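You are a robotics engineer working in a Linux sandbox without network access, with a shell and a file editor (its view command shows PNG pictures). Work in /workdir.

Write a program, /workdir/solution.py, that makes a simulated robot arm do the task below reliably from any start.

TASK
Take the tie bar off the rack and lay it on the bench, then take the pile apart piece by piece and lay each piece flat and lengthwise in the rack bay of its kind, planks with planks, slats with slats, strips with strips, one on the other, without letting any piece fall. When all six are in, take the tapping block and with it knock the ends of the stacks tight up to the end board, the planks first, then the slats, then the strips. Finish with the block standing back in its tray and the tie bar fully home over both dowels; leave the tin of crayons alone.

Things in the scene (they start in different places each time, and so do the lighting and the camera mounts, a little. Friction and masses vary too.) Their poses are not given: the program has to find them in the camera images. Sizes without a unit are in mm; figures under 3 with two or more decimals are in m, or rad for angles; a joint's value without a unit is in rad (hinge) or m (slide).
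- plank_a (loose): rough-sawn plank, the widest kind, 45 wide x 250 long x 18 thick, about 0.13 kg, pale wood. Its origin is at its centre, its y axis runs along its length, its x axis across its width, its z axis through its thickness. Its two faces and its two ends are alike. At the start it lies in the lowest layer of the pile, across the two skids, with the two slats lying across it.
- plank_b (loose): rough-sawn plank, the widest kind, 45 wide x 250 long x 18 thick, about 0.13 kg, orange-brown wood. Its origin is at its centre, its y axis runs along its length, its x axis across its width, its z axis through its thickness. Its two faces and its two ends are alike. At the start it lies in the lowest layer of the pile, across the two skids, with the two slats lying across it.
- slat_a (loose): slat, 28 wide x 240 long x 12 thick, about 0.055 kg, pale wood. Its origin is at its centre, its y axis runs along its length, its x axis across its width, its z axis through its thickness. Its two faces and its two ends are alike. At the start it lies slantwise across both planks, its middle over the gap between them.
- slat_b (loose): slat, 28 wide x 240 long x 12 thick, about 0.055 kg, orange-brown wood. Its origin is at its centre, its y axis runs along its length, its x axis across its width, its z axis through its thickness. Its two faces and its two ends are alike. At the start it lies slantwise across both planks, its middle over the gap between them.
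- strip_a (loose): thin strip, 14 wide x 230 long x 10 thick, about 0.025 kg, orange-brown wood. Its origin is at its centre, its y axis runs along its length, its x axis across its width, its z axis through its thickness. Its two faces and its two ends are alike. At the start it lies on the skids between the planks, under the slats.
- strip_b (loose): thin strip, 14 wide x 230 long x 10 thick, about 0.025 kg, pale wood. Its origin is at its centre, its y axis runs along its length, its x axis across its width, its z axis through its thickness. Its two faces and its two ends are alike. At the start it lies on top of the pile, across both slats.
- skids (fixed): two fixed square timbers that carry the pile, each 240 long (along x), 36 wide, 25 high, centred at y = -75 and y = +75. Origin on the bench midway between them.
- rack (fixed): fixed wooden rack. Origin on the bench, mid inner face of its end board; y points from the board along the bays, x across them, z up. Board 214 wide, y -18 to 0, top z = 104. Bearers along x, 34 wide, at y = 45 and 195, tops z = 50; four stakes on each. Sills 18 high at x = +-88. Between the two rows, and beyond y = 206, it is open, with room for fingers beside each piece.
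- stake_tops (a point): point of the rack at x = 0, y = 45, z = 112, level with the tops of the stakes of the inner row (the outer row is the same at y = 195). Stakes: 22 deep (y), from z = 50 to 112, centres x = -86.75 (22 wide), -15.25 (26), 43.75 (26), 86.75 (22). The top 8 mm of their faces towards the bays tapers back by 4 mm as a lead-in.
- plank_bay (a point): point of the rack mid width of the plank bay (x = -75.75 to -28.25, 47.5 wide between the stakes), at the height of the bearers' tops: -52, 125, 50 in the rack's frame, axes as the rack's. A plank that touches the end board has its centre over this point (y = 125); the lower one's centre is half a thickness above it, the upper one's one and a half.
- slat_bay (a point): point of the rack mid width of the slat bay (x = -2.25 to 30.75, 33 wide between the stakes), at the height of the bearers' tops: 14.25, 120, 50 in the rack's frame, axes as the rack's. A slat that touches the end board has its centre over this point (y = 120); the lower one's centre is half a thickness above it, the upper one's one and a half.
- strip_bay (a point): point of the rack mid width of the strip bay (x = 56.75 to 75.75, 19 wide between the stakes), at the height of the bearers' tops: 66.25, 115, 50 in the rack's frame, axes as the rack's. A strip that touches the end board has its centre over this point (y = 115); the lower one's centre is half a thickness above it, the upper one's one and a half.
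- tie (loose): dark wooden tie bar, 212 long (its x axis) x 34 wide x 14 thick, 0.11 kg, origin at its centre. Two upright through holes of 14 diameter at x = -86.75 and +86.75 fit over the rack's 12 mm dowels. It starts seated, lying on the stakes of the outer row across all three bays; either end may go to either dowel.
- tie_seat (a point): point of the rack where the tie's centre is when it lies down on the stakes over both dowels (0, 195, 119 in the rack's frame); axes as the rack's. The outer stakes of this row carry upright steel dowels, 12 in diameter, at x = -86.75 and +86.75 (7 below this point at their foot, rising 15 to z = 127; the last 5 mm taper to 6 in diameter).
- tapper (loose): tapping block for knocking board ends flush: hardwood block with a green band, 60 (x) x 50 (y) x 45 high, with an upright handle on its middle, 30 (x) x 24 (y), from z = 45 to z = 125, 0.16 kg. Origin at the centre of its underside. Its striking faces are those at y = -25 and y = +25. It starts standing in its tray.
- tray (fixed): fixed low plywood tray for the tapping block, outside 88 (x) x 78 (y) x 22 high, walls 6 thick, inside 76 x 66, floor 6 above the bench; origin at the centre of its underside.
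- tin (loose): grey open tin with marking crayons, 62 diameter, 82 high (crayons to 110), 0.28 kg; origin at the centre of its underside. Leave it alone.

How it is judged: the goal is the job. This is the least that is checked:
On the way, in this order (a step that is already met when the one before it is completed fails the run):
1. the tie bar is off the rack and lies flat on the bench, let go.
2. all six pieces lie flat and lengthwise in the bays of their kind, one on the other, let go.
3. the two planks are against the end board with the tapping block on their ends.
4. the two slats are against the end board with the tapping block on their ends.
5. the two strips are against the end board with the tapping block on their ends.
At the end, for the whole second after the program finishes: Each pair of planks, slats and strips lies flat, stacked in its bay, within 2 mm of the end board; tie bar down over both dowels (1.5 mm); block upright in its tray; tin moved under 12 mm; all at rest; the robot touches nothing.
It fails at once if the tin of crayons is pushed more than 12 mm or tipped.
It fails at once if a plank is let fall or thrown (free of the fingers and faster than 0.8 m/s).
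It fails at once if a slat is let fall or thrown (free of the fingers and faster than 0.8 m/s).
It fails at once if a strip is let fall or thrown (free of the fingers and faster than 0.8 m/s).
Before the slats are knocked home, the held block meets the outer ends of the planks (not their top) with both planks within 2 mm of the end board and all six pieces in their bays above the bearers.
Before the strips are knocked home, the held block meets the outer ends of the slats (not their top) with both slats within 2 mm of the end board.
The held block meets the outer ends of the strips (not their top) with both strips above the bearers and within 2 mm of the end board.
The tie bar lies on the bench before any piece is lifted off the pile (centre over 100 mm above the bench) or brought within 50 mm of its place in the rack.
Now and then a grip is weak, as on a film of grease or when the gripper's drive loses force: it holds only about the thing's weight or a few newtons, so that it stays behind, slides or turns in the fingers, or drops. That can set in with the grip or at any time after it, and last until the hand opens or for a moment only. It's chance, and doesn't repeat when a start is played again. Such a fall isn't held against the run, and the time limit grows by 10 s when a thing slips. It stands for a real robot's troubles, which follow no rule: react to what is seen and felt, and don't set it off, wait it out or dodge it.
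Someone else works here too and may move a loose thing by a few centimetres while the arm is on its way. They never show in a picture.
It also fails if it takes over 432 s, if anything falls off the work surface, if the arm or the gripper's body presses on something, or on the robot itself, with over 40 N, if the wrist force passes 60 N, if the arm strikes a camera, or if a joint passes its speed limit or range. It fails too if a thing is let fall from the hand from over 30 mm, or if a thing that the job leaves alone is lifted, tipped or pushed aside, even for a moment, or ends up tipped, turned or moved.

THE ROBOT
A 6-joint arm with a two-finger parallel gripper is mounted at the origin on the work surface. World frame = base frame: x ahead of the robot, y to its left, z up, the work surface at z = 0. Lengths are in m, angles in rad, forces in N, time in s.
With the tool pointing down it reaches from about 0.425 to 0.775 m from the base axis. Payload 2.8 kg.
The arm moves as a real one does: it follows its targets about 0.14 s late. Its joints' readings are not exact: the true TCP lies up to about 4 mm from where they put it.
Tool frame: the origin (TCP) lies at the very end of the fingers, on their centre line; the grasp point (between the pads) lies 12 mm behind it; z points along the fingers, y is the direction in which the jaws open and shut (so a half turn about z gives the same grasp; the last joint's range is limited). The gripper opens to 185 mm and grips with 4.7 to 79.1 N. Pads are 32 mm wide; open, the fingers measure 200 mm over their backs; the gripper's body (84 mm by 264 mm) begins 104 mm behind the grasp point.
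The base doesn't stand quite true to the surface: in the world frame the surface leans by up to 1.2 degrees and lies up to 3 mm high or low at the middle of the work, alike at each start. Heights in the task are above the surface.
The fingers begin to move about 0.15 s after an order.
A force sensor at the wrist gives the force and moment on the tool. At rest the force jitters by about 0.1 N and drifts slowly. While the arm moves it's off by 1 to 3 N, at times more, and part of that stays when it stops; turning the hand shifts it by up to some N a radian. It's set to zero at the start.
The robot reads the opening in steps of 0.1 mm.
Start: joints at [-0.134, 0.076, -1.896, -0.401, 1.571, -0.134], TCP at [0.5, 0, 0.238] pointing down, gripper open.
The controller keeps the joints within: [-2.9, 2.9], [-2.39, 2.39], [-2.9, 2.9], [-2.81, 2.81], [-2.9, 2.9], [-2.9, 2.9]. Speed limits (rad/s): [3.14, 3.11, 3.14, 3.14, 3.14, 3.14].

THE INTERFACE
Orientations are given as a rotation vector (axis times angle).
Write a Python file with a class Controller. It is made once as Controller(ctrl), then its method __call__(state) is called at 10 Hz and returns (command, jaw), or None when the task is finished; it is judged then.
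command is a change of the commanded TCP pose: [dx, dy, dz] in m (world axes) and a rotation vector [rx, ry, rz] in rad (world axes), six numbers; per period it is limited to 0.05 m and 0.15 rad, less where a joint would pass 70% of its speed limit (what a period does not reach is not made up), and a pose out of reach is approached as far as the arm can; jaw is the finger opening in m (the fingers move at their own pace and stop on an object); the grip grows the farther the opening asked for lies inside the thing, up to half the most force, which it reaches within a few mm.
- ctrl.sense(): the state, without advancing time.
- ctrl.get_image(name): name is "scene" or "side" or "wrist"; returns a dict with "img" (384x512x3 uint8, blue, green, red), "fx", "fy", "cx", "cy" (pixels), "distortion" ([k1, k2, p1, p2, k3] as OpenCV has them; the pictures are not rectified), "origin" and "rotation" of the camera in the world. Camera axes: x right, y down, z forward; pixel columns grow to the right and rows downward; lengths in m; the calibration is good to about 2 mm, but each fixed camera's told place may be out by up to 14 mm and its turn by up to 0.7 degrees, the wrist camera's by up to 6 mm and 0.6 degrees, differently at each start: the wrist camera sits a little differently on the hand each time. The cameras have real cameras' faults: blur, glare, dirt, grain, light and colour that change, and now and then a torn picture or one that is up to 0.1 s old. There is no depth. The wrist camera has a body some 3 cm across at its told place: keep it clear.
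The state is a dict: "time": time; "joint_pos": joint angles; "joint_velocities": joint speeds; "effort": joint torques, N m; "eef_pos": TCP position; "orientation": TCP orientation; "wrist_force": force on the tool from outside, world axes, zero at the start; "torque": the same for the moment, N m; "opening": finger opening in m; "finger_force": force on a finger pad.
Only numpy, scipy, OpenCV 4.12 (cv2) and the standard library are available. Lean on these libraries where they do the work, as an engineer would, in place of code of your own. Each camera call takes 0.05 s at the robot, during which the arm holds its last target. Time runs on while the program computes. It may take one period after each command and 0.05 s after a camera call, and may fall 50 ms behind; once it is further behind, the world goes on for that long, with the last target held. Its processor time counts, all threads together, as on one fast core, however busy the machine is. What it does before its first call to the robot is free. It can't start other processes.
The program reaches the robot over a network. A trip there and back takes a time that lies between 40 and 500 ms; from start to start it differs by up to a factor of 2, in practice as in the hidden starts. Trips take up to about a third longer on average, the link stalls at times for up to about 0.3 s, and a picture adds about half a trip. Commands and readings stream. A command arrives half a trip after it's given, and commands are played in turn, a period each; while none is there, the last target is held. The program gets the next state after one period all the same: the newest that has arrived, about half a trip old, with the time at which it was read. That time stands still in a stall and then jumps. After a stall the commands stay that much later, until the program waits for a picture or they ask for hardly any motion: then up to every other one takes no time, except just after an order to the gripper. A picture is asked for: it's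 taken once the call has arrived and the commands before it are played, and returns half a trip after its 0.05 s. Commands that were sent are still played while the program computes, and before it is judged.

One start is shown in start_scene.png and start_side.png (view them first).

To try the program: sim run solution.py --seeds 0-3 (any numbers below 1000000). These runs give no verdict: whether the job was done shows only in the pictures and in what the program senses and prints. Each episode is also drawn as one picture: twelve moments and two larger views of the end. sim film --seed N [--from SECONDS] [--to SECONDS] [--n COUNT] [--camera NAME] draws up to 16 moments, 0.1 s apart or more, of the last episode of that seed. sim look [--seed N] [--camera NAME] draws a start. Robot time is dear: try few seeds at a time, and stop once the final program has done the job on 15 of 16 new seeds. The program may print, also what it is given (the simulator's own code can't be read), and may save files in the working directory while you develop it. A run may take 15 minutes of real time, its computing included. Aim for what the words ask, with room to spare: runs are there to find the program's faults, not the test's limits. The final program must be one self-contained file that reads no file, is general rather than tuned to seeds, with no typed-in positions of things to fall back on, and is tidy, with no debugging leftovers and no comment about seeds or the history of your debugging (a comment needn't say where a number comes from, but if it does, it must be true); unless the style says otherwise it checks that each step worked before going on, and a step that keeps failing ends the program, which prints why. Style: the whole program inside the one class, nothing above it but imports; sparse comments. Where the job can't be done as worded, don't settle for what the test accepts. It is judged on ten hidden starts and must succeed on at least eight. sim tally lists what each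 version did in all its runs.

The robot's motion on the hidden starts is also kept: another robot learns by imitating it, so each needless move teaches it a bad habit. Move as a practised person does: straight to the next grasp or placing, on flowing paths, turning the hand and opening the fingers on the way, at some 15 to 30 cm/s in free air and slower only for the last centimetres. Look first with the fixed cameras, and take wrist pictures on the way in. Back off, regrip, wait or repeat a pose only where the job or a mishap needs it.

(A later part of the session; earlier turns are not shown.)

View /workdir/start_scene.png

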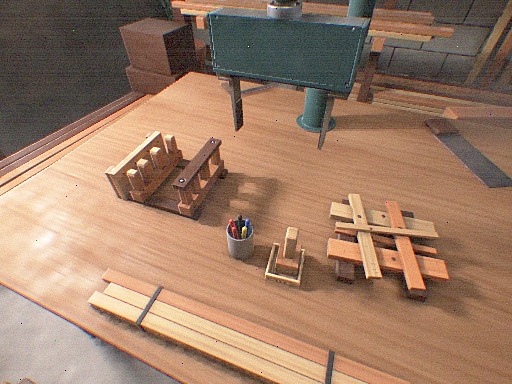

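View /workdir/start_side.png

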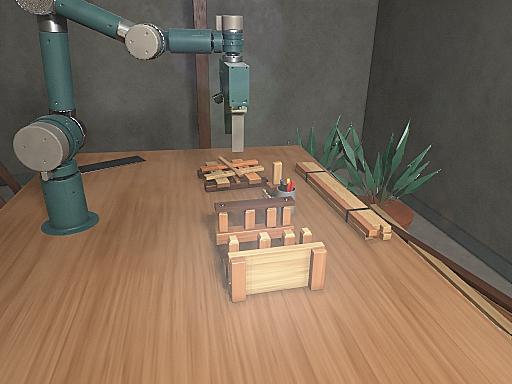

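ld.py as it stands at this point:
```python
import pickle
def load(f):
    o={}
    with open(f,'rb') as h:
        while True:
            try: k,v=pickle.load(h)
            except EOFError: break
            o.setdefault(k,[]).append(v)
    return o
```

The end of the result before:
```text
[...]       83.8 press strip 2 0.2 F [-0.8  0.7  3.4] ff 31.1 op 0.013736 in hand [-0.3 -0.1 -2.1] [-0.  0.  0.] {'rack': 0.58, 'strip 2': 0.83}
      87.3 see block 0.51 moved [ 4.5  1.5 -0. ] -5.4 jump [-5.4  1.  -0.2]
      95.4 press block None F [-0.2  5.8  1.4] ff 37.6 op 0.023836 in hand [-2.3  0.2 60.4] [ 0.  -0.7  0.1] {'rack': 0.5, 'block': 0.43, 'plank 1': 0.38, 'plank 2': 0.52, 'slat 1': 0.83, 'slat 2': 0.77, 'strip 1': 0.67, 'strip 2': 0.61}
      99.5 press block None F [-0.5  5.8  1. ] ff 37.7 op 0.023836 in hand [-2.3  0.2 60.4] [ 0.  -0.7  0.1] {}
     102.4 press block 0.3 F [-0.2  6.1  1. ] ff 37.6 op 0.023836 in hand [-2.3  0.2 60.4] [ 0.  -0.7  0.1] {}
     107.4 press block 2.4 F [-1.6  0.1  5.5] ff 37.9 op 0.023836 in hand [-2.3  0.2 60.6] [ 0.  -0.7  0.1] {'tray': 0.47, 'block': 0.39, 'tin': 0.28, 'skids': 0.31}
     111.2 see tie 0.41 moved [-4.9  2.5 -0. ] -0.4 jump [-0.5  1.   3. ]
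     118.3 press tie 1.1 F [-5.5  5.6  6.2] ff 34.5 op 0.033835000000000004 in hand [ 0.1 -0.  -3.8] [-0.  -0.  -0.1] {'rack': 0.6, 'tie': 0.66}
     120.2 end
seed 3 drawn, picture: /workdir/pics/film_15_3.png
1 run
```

View /workdir/pics/film_15_3.png

```bash
cd /workdir; python3 -c "import matplotlib" ; cat > tl.py <<'E'
import sys,numpy as np
from ld import load
np.set_printoptions(precision=1,suppress=True,linewidth=200,floatmode='fixed')
o=load(sys.argv[1]); 
for a,b in zip(sys.argv[2::2],sys.argv[3::2]):
  print()
  for st,T,j,h,B in o['log']:
    if float(a)<=st['time']<=float(b): print('%.2f'%st['time'],(B@T)[:3,3]*1e3,(B@np.r_[st['eef_pos'],1])[:3]*1e3,'F',st['wrist_force'],'jaw %.1f %.1f ff %.1f'%(j*1e3,st['opening']*1e3,st['finger_force']),h)
E
python3 tl.py d/run_9837_1720.pkl 5.5 13.3 93 96.2 116.5 118.8
```

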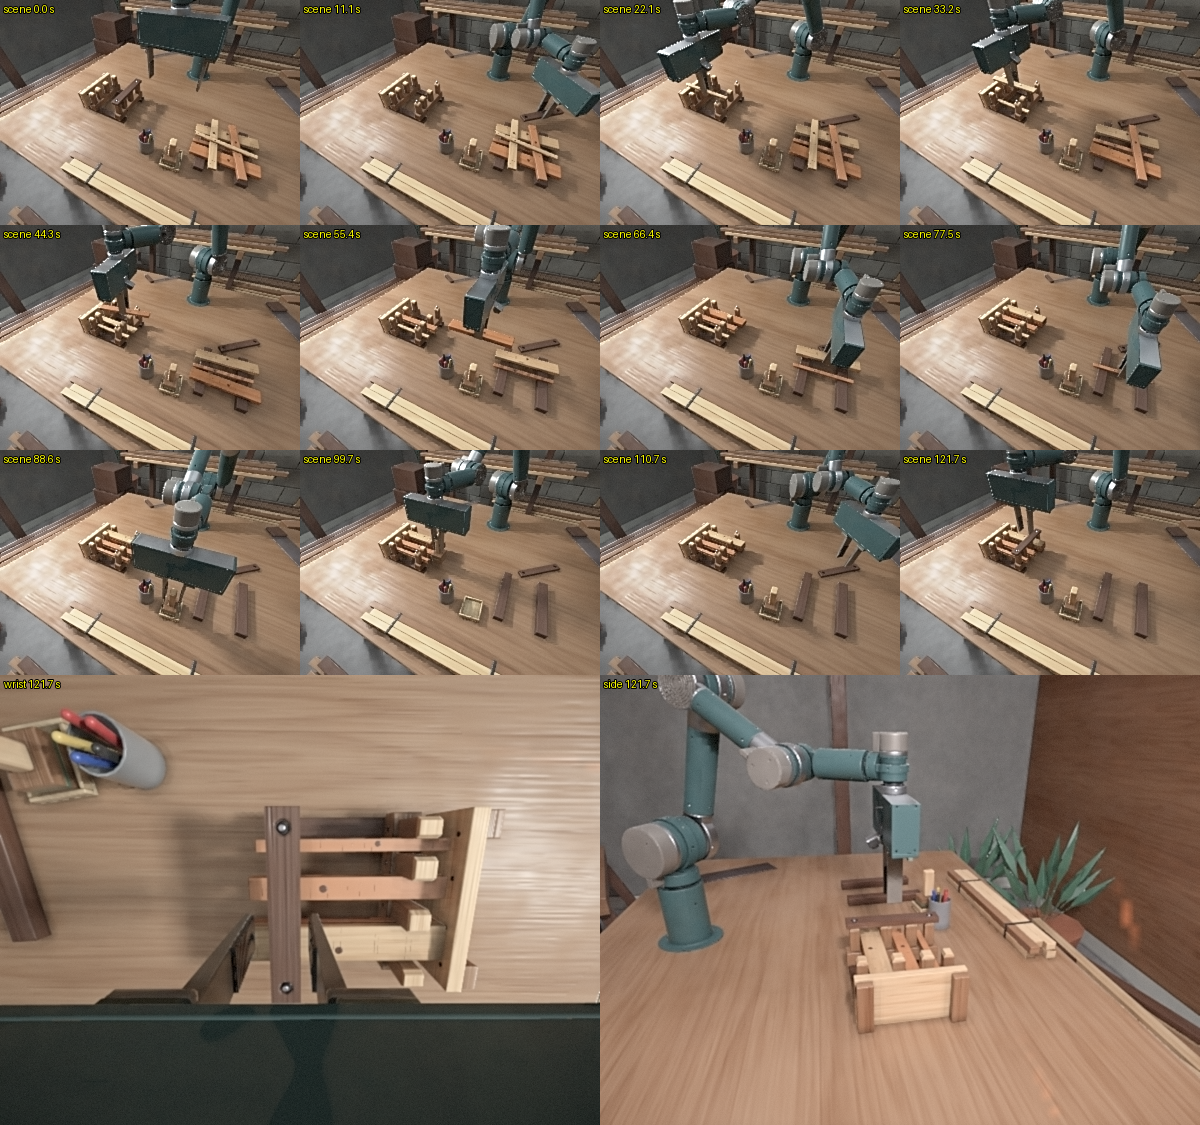

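```text

5.54 [ 507.0 -223.8  114.9] [ 509.9 -225.4  154.4] F [ 1.1  0.1 -1.9] jaw 52.0 52.0 ff 0.0 None
5.63 [ 507.0 -223.8  114.9] [ 508.7 -224.7  141.4] F [-0.1  0.1 -0.7] jaw 33.0 52.0 ff 0.0 None
5.73 [ 507.0 -223.8  114.9] [ 508.4 -224.6  132.2] F [-0.5  0.1  0.5] jaw 33.0 52.0 ff 0.0 None
5.83 [ 507.0 -223.8  114.9] [ 508.3 -224.5  125.6] F [ 0.0 -0.1 -0.7] jaw 33.0 52.0 ff 0.0 None
5.95 [ 507.0 -223.8  114.9] [ 507.6 -224.3  120.0] F [ 0.1  0.1 -0.1] jaw 33.0 52.0 ff 0.0 None
6.05 [ 507.0 -223.8  114.9] [ 507.4 -224.1  117.0] F [-0.4 -0.4  0.1] jaw 33.0 52.0 ff 0.0 None
6.14 [ 507.0 -223.8  114.9] [ 507.2 -224.0  115.5] F [-0.2 -0.3 -0.4] jaw 33.0 52.0 ff 0.0 None
6.22 [ 507.0 -223.8  114.9] [ 507.2 -224.0  115.3] F [-0.2  0.0 -0.2] jaw 33.0 43.1 ff 0.0 None
6.34 [ 507.0 -223.8  118.1] [ 507.2 -224.0  115.3] F [-0.2 -0.1  0.5] jaw 33.0 33.9 ff 8.9 tie
6.41 [ 507.0 -223.8  124.0] [ 507.2 -224.0  115.3] F [ 0.3 -0.1  0.1] jaw 33.0 33.8 ff 34.3 tie
6.51 [ 507.0 -223.8  129.8] [ 507.2 -224.0  115.3] F [ 0.3 -0.3  0.6] jaw 33.0 33.8 ff 34.4 tie
6.62 [ 507.0 -223.8  138.2] [ 507.2 -224.0  115.3] F [ 0.5 -0.4  0.9] jaw 33.0 33.8 ff 34.4 tie
6.72 [ 507.0 -223.8  153.2] [ 507.2 -224.0  115.3] F [ 0.4 -0.4  1.2] jaw 33.0 33.8 ff 34.4 tie
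6.82 [ 505.1 -218.4  166.1] [ 507.2 -224.0  115.3] F [ 0.5 -0.5  1.3] jaw 33.0 33.8 ff 34.4 tie
6.91 [ 500.2 -204.4  169.5] [ 506.2 -223.4  115.5] F [17.0 -9.5 -8.6] jaw 33.0 33.8 ff 35.5 tie
7.03 [ 492.9 -183.6  169.1] [ 506.1 -223.5  121.4] F [10.8 -5.5 -4.5] jaw 33.0 33.8 ff 34.5 tie
7.12 [ 484.0 -158.1  168.7] [ 505.6 -223.3  126.3] F [ 1.2 -0.5 -0.9] jaw 33.0 33.8 ff 34.3 tie
7.15 [ 475.0 -132.3  168.2] [ 504.8 -222.9  128.1] F [ 1.3  0.1 -3.1] jaw 33.0 33.8 ff 34.4 tie
7.32 [ 465.9 -106.5  167.7] [ 503.1 -222.3  146.1] F [-0.4 -1.2 -1.1] jaw 33.0 33.8 ff 34.4 tie
7.41 [456.9 -80.8 167.2] [ 502.2 -219.1  158.2] F [-1.0 -1.1 -2.6] jaw 33.0 33.8 ff 34.4 tie
7.53 [447.9 -55.0 166.7] [ 499.8 -204.0  168.7] F [ 3.6 -2.3  0.1] jaw 33.0 33.8 ff 34.4 tie
7.64 [438.9 -29.2 166.2] [ 490.0 -179.8  167.3] F [-0.4 -1.0 -0.8] jaw 33.0 33.8 ff 34.4 tie
7.73 [429.8  -3.4 165.7] [ 481.8 -156.8  166.5] F [ 0.4 -1.2 -0.6] jaw 33.0 33.8 ff 34.4 tie
7.83 [420.8  22.4 165.2] [ 473.8 -133.3  166.3] F [-0.8 -2.5 -0.4] jaw 33.0 33.8 ff 34.4 tie
7.87 [411.8  48.2 164.7] [ 470.1 -122.5  166.2] F [-1.2 -2.4  0.3] jaw 33.0 33.8 ff 34.4 tie
8.05 [402.8  73.9 164.2] [454.7 -78.1 165.5] F [ 0.6 -1.4 -0.7] jaw 33.0 33.8 ff 34.4 tie
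8.12 [393.7  99.7 163.7] [449.2 -61.9 165.2] F [ 0.9 -1.6  0.1] jaw 33.0 33.8 ff 34.4 tie
8.22 [384.7 125.5 163.2] [439.6 -34.4 164.6] F [-1.0 -0.0 -0.7] jaw 33.0 33.8 ff 34.4 tie
8.32 [375.7 151.3 162.7] [430.7  -8.7 164.2] F [ 0.7 -0.7  0.2] jaw 33.0 33.8 ff 34.4 tie
8.42 [366.7 177.1 162.2] [422.6  14.8 163.8] F [-0.2 -1.5 -1.2] jaw 33.0 33.8 ff 34.4 tie
8.52 [357.6 202.9 161.7] [413.7  40.5 163.3] F [ 2.5 -1.1  0.1] jaw 33.0 33.8 ff 34.4 tie
8.64 [348.6 228.7 161.2] [402.6  72.5 162.8] F [-0.4  1.0 -1.0] jaw 33.0 33.8 ff 34.4 tie
8.74 [339.6 254.4 159.6] [393.7  98.1 162.3] F [ 0.1 -0.1 -2.1] jaw 33.0 33.8 ff 34.4 tie
8.84 [332.1 275.8 151.2] [384.9 123.7 161.8] F [-1.2  0.6 -2.0] jaw 33.0 33.8 ff 34.4 tie
8.92 [327.3 289.6 135.4] [378.4 142.9 162.2] F [ 1.2 -1.9 -1.3] jaw 33.0 33.8 ff 34.4 tie
9.02 [324.9 296.3 111.5] [368.2 168.3 161.4] F [ 1.9 -0.2 -1.7] jaw 33.0 33.8 ff 34.4 tie
9.12 [324.7 296.9  87.6] [357.6 193.4 159.3] F [ 1.9 -0.9 -2.5] jaw 33.0 33.8 ff 34.4 tie
9.23 [324.7 296.9  70.4] [347.7 223.3 158.7] F [ 0.5  0.6 -1.8] jaw 33.0 33.8 ff 34.4 tie
9.28 [324.7 296.9  59.1] [343.6 236.1 158.2] F [-1.0 -0.1  0.1] jaw 33.0 33.8 ff 34.4 tie
9.39 [324.7 296.9  51.8] [335.9 261.5 153.3] F [-1.7 -0.3  0.4] jaw 33.0 33.8 ff 34.4 tie
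9.52 [324.7 296.9  47.1] [332.6 284.1 140.2] F [ 0.4 -0.0  1.9] jaw 33.0 33.8 ff 34.4 tie
9.61 [324.7 296.9  44.4] [330.0 292.4 121.0] F [-0.7  0.3  0.2] jaw 33.0 33.8 ff 34.4 tie
9.71 [324.7 296.9  43.0] [327.6 294.7  96.6] F [-1.0 -0.3 -2.1] jaw 33.0 33.8 ff 34.4 tie
9.81 [324.7 296.9  43.0] [326.2 294.5  76.5] F [ 0.1 -0.1 -2.1] jaw 33.0 33.8 ff 34.4 tie
9.93 [324.7 296.9  43.0] [325.8 294.4  61.2] F [ 0.8 -0.7 -1.3] jaw 33.0 33.8 ff 34.4 tie
10.01 [323.6 294.4  38.8] [324.6 291.8  53.0] F [-0.1 -0.5 -2.3] jaw 33.0 33.8 ff 34.4 tie
10.65 [324.1 295.1  30.2] [323.7 294.2  42.0] F [-0.3 -0.4 -1.5] jaw 33.0 33.8 ff 34.4 tie
10.82 [324.6 295.9  20.0] [323.6 294.2  41.7] F [ 0.1 -0.3 -1.2] jaw 33.0 33.8 ff 34.4 tie
10.91 [324.9 296.4  13.2] [323.5 294.2  41.7] F [ 0.1 -0.5 -1.2] jaw 33.0 33.8 ff 34.4 tie
10.97 [325.0 296.5   9.1] [323.5 294.2  41.7] F [ 0.0 -0.4 -1.2] jaw 33.0 33.8 ff 34.4 tie
11.08 [325.0 296.6   6.0] [323.9 294.5  41.3] F [ 0.0 -0.0 -1.3] jaw 33.0 33.8 ff 34.4 tie
11.24 [325.0 296.6   4.2] [324.8 295.5  33.7] F [-0.8  0.4 -0.4] jaw 33.0 33.8 ff 34.4 tie
11.34 [325.0 296.6   3.5] [324.2 295.5  24.1] F [-0.2 -0.7 -2.0] jaw 33.0 33.8 ff 34.4 tie
11.45 [325.0 296.6   2.8] [324.3 295.8  17.8] F [-0.9 -0.3 -1.0] jaw 33.0 33.8 ff 34.4 tie
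11.54 [325.0 296.6   2.2] [324.9 296.4  13.4] F [-0.2 -0.0 -1.0] jaw 33.0 33.8 ff 34.4 tie
11.64 [325.0 296.6   2.2] [324.9 296.5   9.0] F [ 0.5 -0.9 -1.5] jaw 33.0 33.8 ff 34.4 tie
11.74 [325.0 296.6   2.2] [324.9 296.5   6.0] F [ 0.2  0.1 -1.9] jaw 33.0 33.8 ff 34.4 tie
11.80 [325.0 296.6   2.2] [324.9 296.5   4.9] F [-0.4 -0.2 -1.7] jaw 33.0 33.8 ff 34.4 tie
11.93 [325.0 296.6   1.7] [325.0 296.7   3.7] F [ 0.5 -0.3 -1.3] jaw 33.0 33.8 ff 34.4 tie
12.03 [325.0 296.6   1.2] [325.2 296.8   3.2] F [ 0.2 -0.4 -1.4] jaw 33.0 33.8 ff 34.4 tie
12.14 [325.0 296.6   0.5] [325.1 296.7   2.5] F [ 0.2 -0.4 -1.2] jaw 33.0 33.8 ff 34.4 tie
12.23 [325.0 296.6   0.3] [325.0 296.7   2.3] F [-0.1 -0.5 -1.2] jaw 33.0 33.8 ff 34.4 tie
12.33 [325.0 296.6   0.3] [325.0 296.7   2.3] F [ 0.1 -0.4 -1.3] jaw 33.0 33.8 ff 34.4 tie
12.40 [325.0 296.6   0.3] [325.1 296.7   2.3] F [ 0.1 -0.4 -1.0] jaw 33.0 33.8 ff 34.4 tie
12.53 [325.0 296.6  -0.1] [325.2 296.8   1.9] F [-0.0 -0.5 -1.1] jaw 33.0 33.8 ff 34.4 tie
12.64 [325.0 296.6  -0.7] [325.2 296.8   1.3] F [ 0.4 -0.4 -1.2] jaw 33.0 33.8 ff 34.4 tie
12.75 [325.0 296.6  -0.7] [325.3 296.8   0.9] F [-1.3 -1.5  5.1] jaw 46.0 33.8 ff 34.5 None
12.82 [325.0 296.6  -0.7] [325.4 296.9   0.9] F [-1.6 -1.4  6.5] jaw 46.0 33.8 ff 34.5 None
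12.93 [325.0 296.6  -0.7] [325.5 297.0   0.9] F [-1.6 -1.4  6.2] jaw 46.0 33.8 ff 34.5 None
13.00 [325.0 296.6   2.7] [325.5 297.0   0.9] F [-1.6 -1.3  6.3] jaw 46.0 33.8 ff 34.5 None
13.12 [325.0 296.6  13.0] [325.8 297.2   0.8] F [-2.6 -2.0  9.9] jaw 46.0 33.8 ff 34.5 None
13.23 [325.0 296.6  30.1] [326.2 297.4   0.8] F [-3.5 -2.6 14.1] jaw 46.0 33.8 ff 34.5 None

93.11 [ 454.4 -144.6  104.3] [ 452.9 -130.6  103.9] F [ 0.1 -0.2 -1.3] jaw 23.0 23.8 ff 37.9 block
93.20 [ 454.4 -145.0  104.3] [ 452.7 -131.4  103.9] F [ 0.2  0.2 -1.9] jaw 23.0 23.8 ff 37.9 block
93.29 [ 454.4 -145.3  104.3] [ 452.6 -132.8  104.2] F [-0.2  0.6 -2.0] jaw 23.0 23.8 ff 37.9 block
93.38 [ 454.4 -145.3  104.3] [ 453.7 -135.5  105.0] F [-0.5  1.6 -1.0] jaw 23.0 23.8 ff 37.9 block
93.50 [ 454.4 -145.3  104.3] [ 454.7 -138.8  105.2] F [-0.4  1.3 -1.6] jaw 23.0 23.8 ff 37.9 block
93.60 [ 454.4 -145.3  104.3] [ 455.0 -141.6  105.1] F [-0.2  0.6 -0.9] jaw 23.0 23.8 ff 37.9 block
93.67 [ 454.4 -145.3  104.3] [ 454.9 -143.2  104.9] F [ 0.3  0.4 -1.4] jaw 23.0 23.8 ff 37.9 block
93.80 [ 454.4 -145.3  104.3] [ 454.7 -144.3  104.6] F [ 0.2  1.9 -0.9] jaw 23.0 23.8 ff 37.8 block
93.87 [ 454.4 -145.3  104.3] [ 454.7 -144.3  104.4] F [ 0.3  2.9 -1.0] jaw 23.0 23.8 ff 37.7 block
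94.01 [ 454.4 -145.4  104.3] [ 454.6 -144.4  104.3] F [ 0.3  4.7 -0.4] jaw 23.0 23.8 ff 37.6 block
94.10 [ 454.4 -145.4  104.3] [ 454.6 -144.4  104.2] F [ 0.2  5.4 -0.4] jaw 23.0 23.8 ff 37.6 block
94.20 [ 454.4 -145.4  104.3] [ 454.6 -144.4  104.2] F [ 0.3  5.8 -0.2] jaw 23.0 23.8 ff 37.6 block
94.30 [ 454.4 -145.4  104.3] [ 454.6 -144.4  104.2] F [ 0.1  5.6 -0.2] jaw 23.0 23.8 ff 37.6 block
94.39 [ 454.4 -145.4  104.3] [ 454.6 -144.4  104.2] F [ 0.1  5.8 -0.1] jaw 23.0 23.8 ff 37.6 block
94.49 [ 454.4 -145.4  104.3] [ 454.6 -144.4  104.2] F [ 0.2  5.8 -0.2] jaw 23.0 23.8 ff 37.6 block
94.59 [ 454.4 -145.4  104.3] [ 454.6 -144.4  104.2] F [ 0.1  5.9 -0.1] jaw 23.0 23.8 ff 37.6 block
94.67 [ 454.4 -145.4  104.3] [ 454.6 -144.4  104.2] F [ 0.1  5.9 -0.1] jaw 23.0 23.8 ff 37.6 block
94.78 [ 454.4 -145.4  104.3] [ 454.6 -144.4  104.2] F [ 0.1  5.8 -0.0] jaw 23.0 23.8 ff 37.6 block
94.84 [ 454.4 -145.4  104.3] [ 454.6 -144.4  104.2] F [ 0.0  5.8 -0.2] jaw 23.0 23.8 ff 37.6 block
95.01 [ 454.4 -145.4  104.3] [ 454.6 -144.4  104.2] F [ 0.1  5.9 -0.1] jaw 23.0 23.8 ff 37.6 block
95.09 [ 454.4 -145.4  104.3] [ 454.6 -144.4  104.2] F [0.0 5.7 0.0] jaw 23.0 23.8 ff 37.6 block
95.17 [ 454.4 -145.4  104.3] [ 454.6 -144.4  104.2] F [ 0.0  5.8 -0.0] jaw 23.0 23.8 ff 37.6 block
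95.31 [ 454.4 -145.4  104.3] [ 454.6 -144.4  104.2] F [ 0.1  5.8 -0.2] jaw 23.0 23.8 ff 37.6 block
95.41 [ 454.3 -142.1  104.3] [ 454.6 -144.4  104.2] F [ 0.0  5.9 -0.0] jaw 23.0 23.8 ff 37.6 block
95.49 [ 456.0 -132.8  104.3] [ 454.6 -144.4  104.2] F [0.1 5.8 0.0] jaw 23.0 23.8 ff 37.6 block
95.56 [ 464.8 -127.9  104.3] [ 454.6 -144.4  104.2] F [-0.1  5.9 -0.1] jaw 23.0 23.8 ff 37.6 block
95.71 [ 479.2 -128.2  104.3] [ 454.6 -144.4  104.2] F [-0.0  5.8 -0.1] jaw 23.0 23.8 ff 37.6 block
95.78 [ 493.9 -128.8  104.3] [ 454.6 -144.4  104.2] F [ 0.1  5.8 -0.1] jaw 23.0 23.8 ff 37.6 block
95.92 [ 508.4 -129.4  104.3] [ 454.6 -144.4  104.2] F [-0.0  5.6 -0.1] jaw 23.0 23.8 ff 37.6 block
96.02 [ 518.2 -130.5  104.3] [ 455.4 -142.0  104.3] F [-1.1 -0.7 -1.5] jaw 23.0 23.8 ff 37.9 block
96.12 [ 520.5 -137.6  104.3] [ 458.1 -134.8  104.3] F [-0.7  1.2 -1.0] jaw 23.0 23.8 ff 37.9 block

116.82 [ 506.8 -224.5  136.5] [ 508.5 -226.4  144.9] F [-0.2  0.4 -1.0] jaw 33.0 33.8 ff 34.6 tie
116.92 [ 506.7 -224.4  132.3] [ 508.3 -226.3  144.6] F [ 0.3  0.3 -0.9] jaw 33.0 33.8 ff 34.6 tie
117.03 [ 506.7 -224.4  128.2] [ 508.1 -226.3  144.4] F [ 0.2  0.6 -1.1] jaw 33.0 33.8 ff 34.6 tie
117.12 [ 506.7 -224.4  124.1] [ 508.2 -226.3  144.1] F [ 0.5  0.3 -0.9] jaw 33.0 33.8 ff 34.6 tie
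117.22 [ 506.7 -224.4  121.0] [ 507.8 -226.1  142.3] F [ 0.1  0.3 -0.3] jaw 33.0 33.8 ff 34.6 tie
117.32 [ 506.7 -224.4  121.1] [ 506.9 -225.4  138.0] F [ 0.8 -0.1 -1.5] jaw 33.0 33.8 ff 34.6 tie
117.40 [ 506.7 -224.4  118.0] [ 506.4 -225.0  134.2] F [ 0.0  0.4 -1.2] jaw 33.0 33.8 ff 34.6 tie
117.50 [ 506.7 -224.4  116.1] [ 506.3 -224.9  130.1] F [ 0.7  0.9 -1.3] jaw 33.0 33.8 ff 34.6 tie
117.60 [ 506.7 -224.4  115.5] [ 506.4 -224.9  127.2] F [ 0.8  0.2 -0.7] jaw 33.0 33.8 ff 34.6 tie
117.72 [ 506.7 -224.4  114.8] [ 506.6 -224.6  123.6] F [ 1.1  3.3 -2.3] jaw 33.0 33.8 ff 34.6 tie
117.80 [ 506.7 -224.4  114.1] [ 506.2 -224.3  121.2] F [ 1.1  3.6 -0.5] jaw 33.0 33.8 ff 34.5 tie
117.90 [ 506.7 -224.4  114.1] [ 506.5 -224.4  120.1] F [-1.6  5.2  0.5] jaw 33.0 33.8 ff 34.5 tie
117.96 [ 506.7 -224.4  114.1] [ 506.6 -224.3  118.9] F [-1.0  4.1 -0.1] jaw 33.0 33.8 ff 34.6 tie
118.08 [ 506.7 -224.4  114.1] [ 506.6 -224.2  116.5] F [-0.1  2.9 -0.5] jaw 33.0 33.8 ff 34.6 tie
118.20 [ 506.7 -224.4  113.5] [ 506.6 -224.2  115.3] F [-1.1  3.9 -0.2] jaw 33.0 33.8 ff 34.5 tie
118.33 [ 506.7 -224.4  113.5] [ 506.7 -224.3  115.1] F [-5.3  5.7  5.2] jaw 46.0 33.8 ff 34.5 None
118.42 [ 506.7 -224.4  113.5] [ 506.8 -224.3  115.0] F [-10.0   8.6  11.9] jaw 46.0 33.8 ff 34.4 None
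118.52 [ 506.7 -224.4  113.5] [ 506.8 -224.3  115.0] F [-10.5   8.7  12.4] jaw 46.0 33.8 ff 34.4 None
118.62 [ 506.7 -224.4  116.7] [ 506.8 -224.3  115.0] F [-10.6   8.9  12.4] jaw 46.0 33.8 ff 34.4 None
118.72 [ 506.7 -224.4  126.4] [ 506.9 -224.3  115.0] F [-16.3  11.9  20.6] jaw 46.0 33.8 ff 34.4 None
Traceback (most recent call last):
  File "<string>", line 1, in <module>
    import matplotlib
ModuleNotFoundError: No module named 'matplotlib'
```

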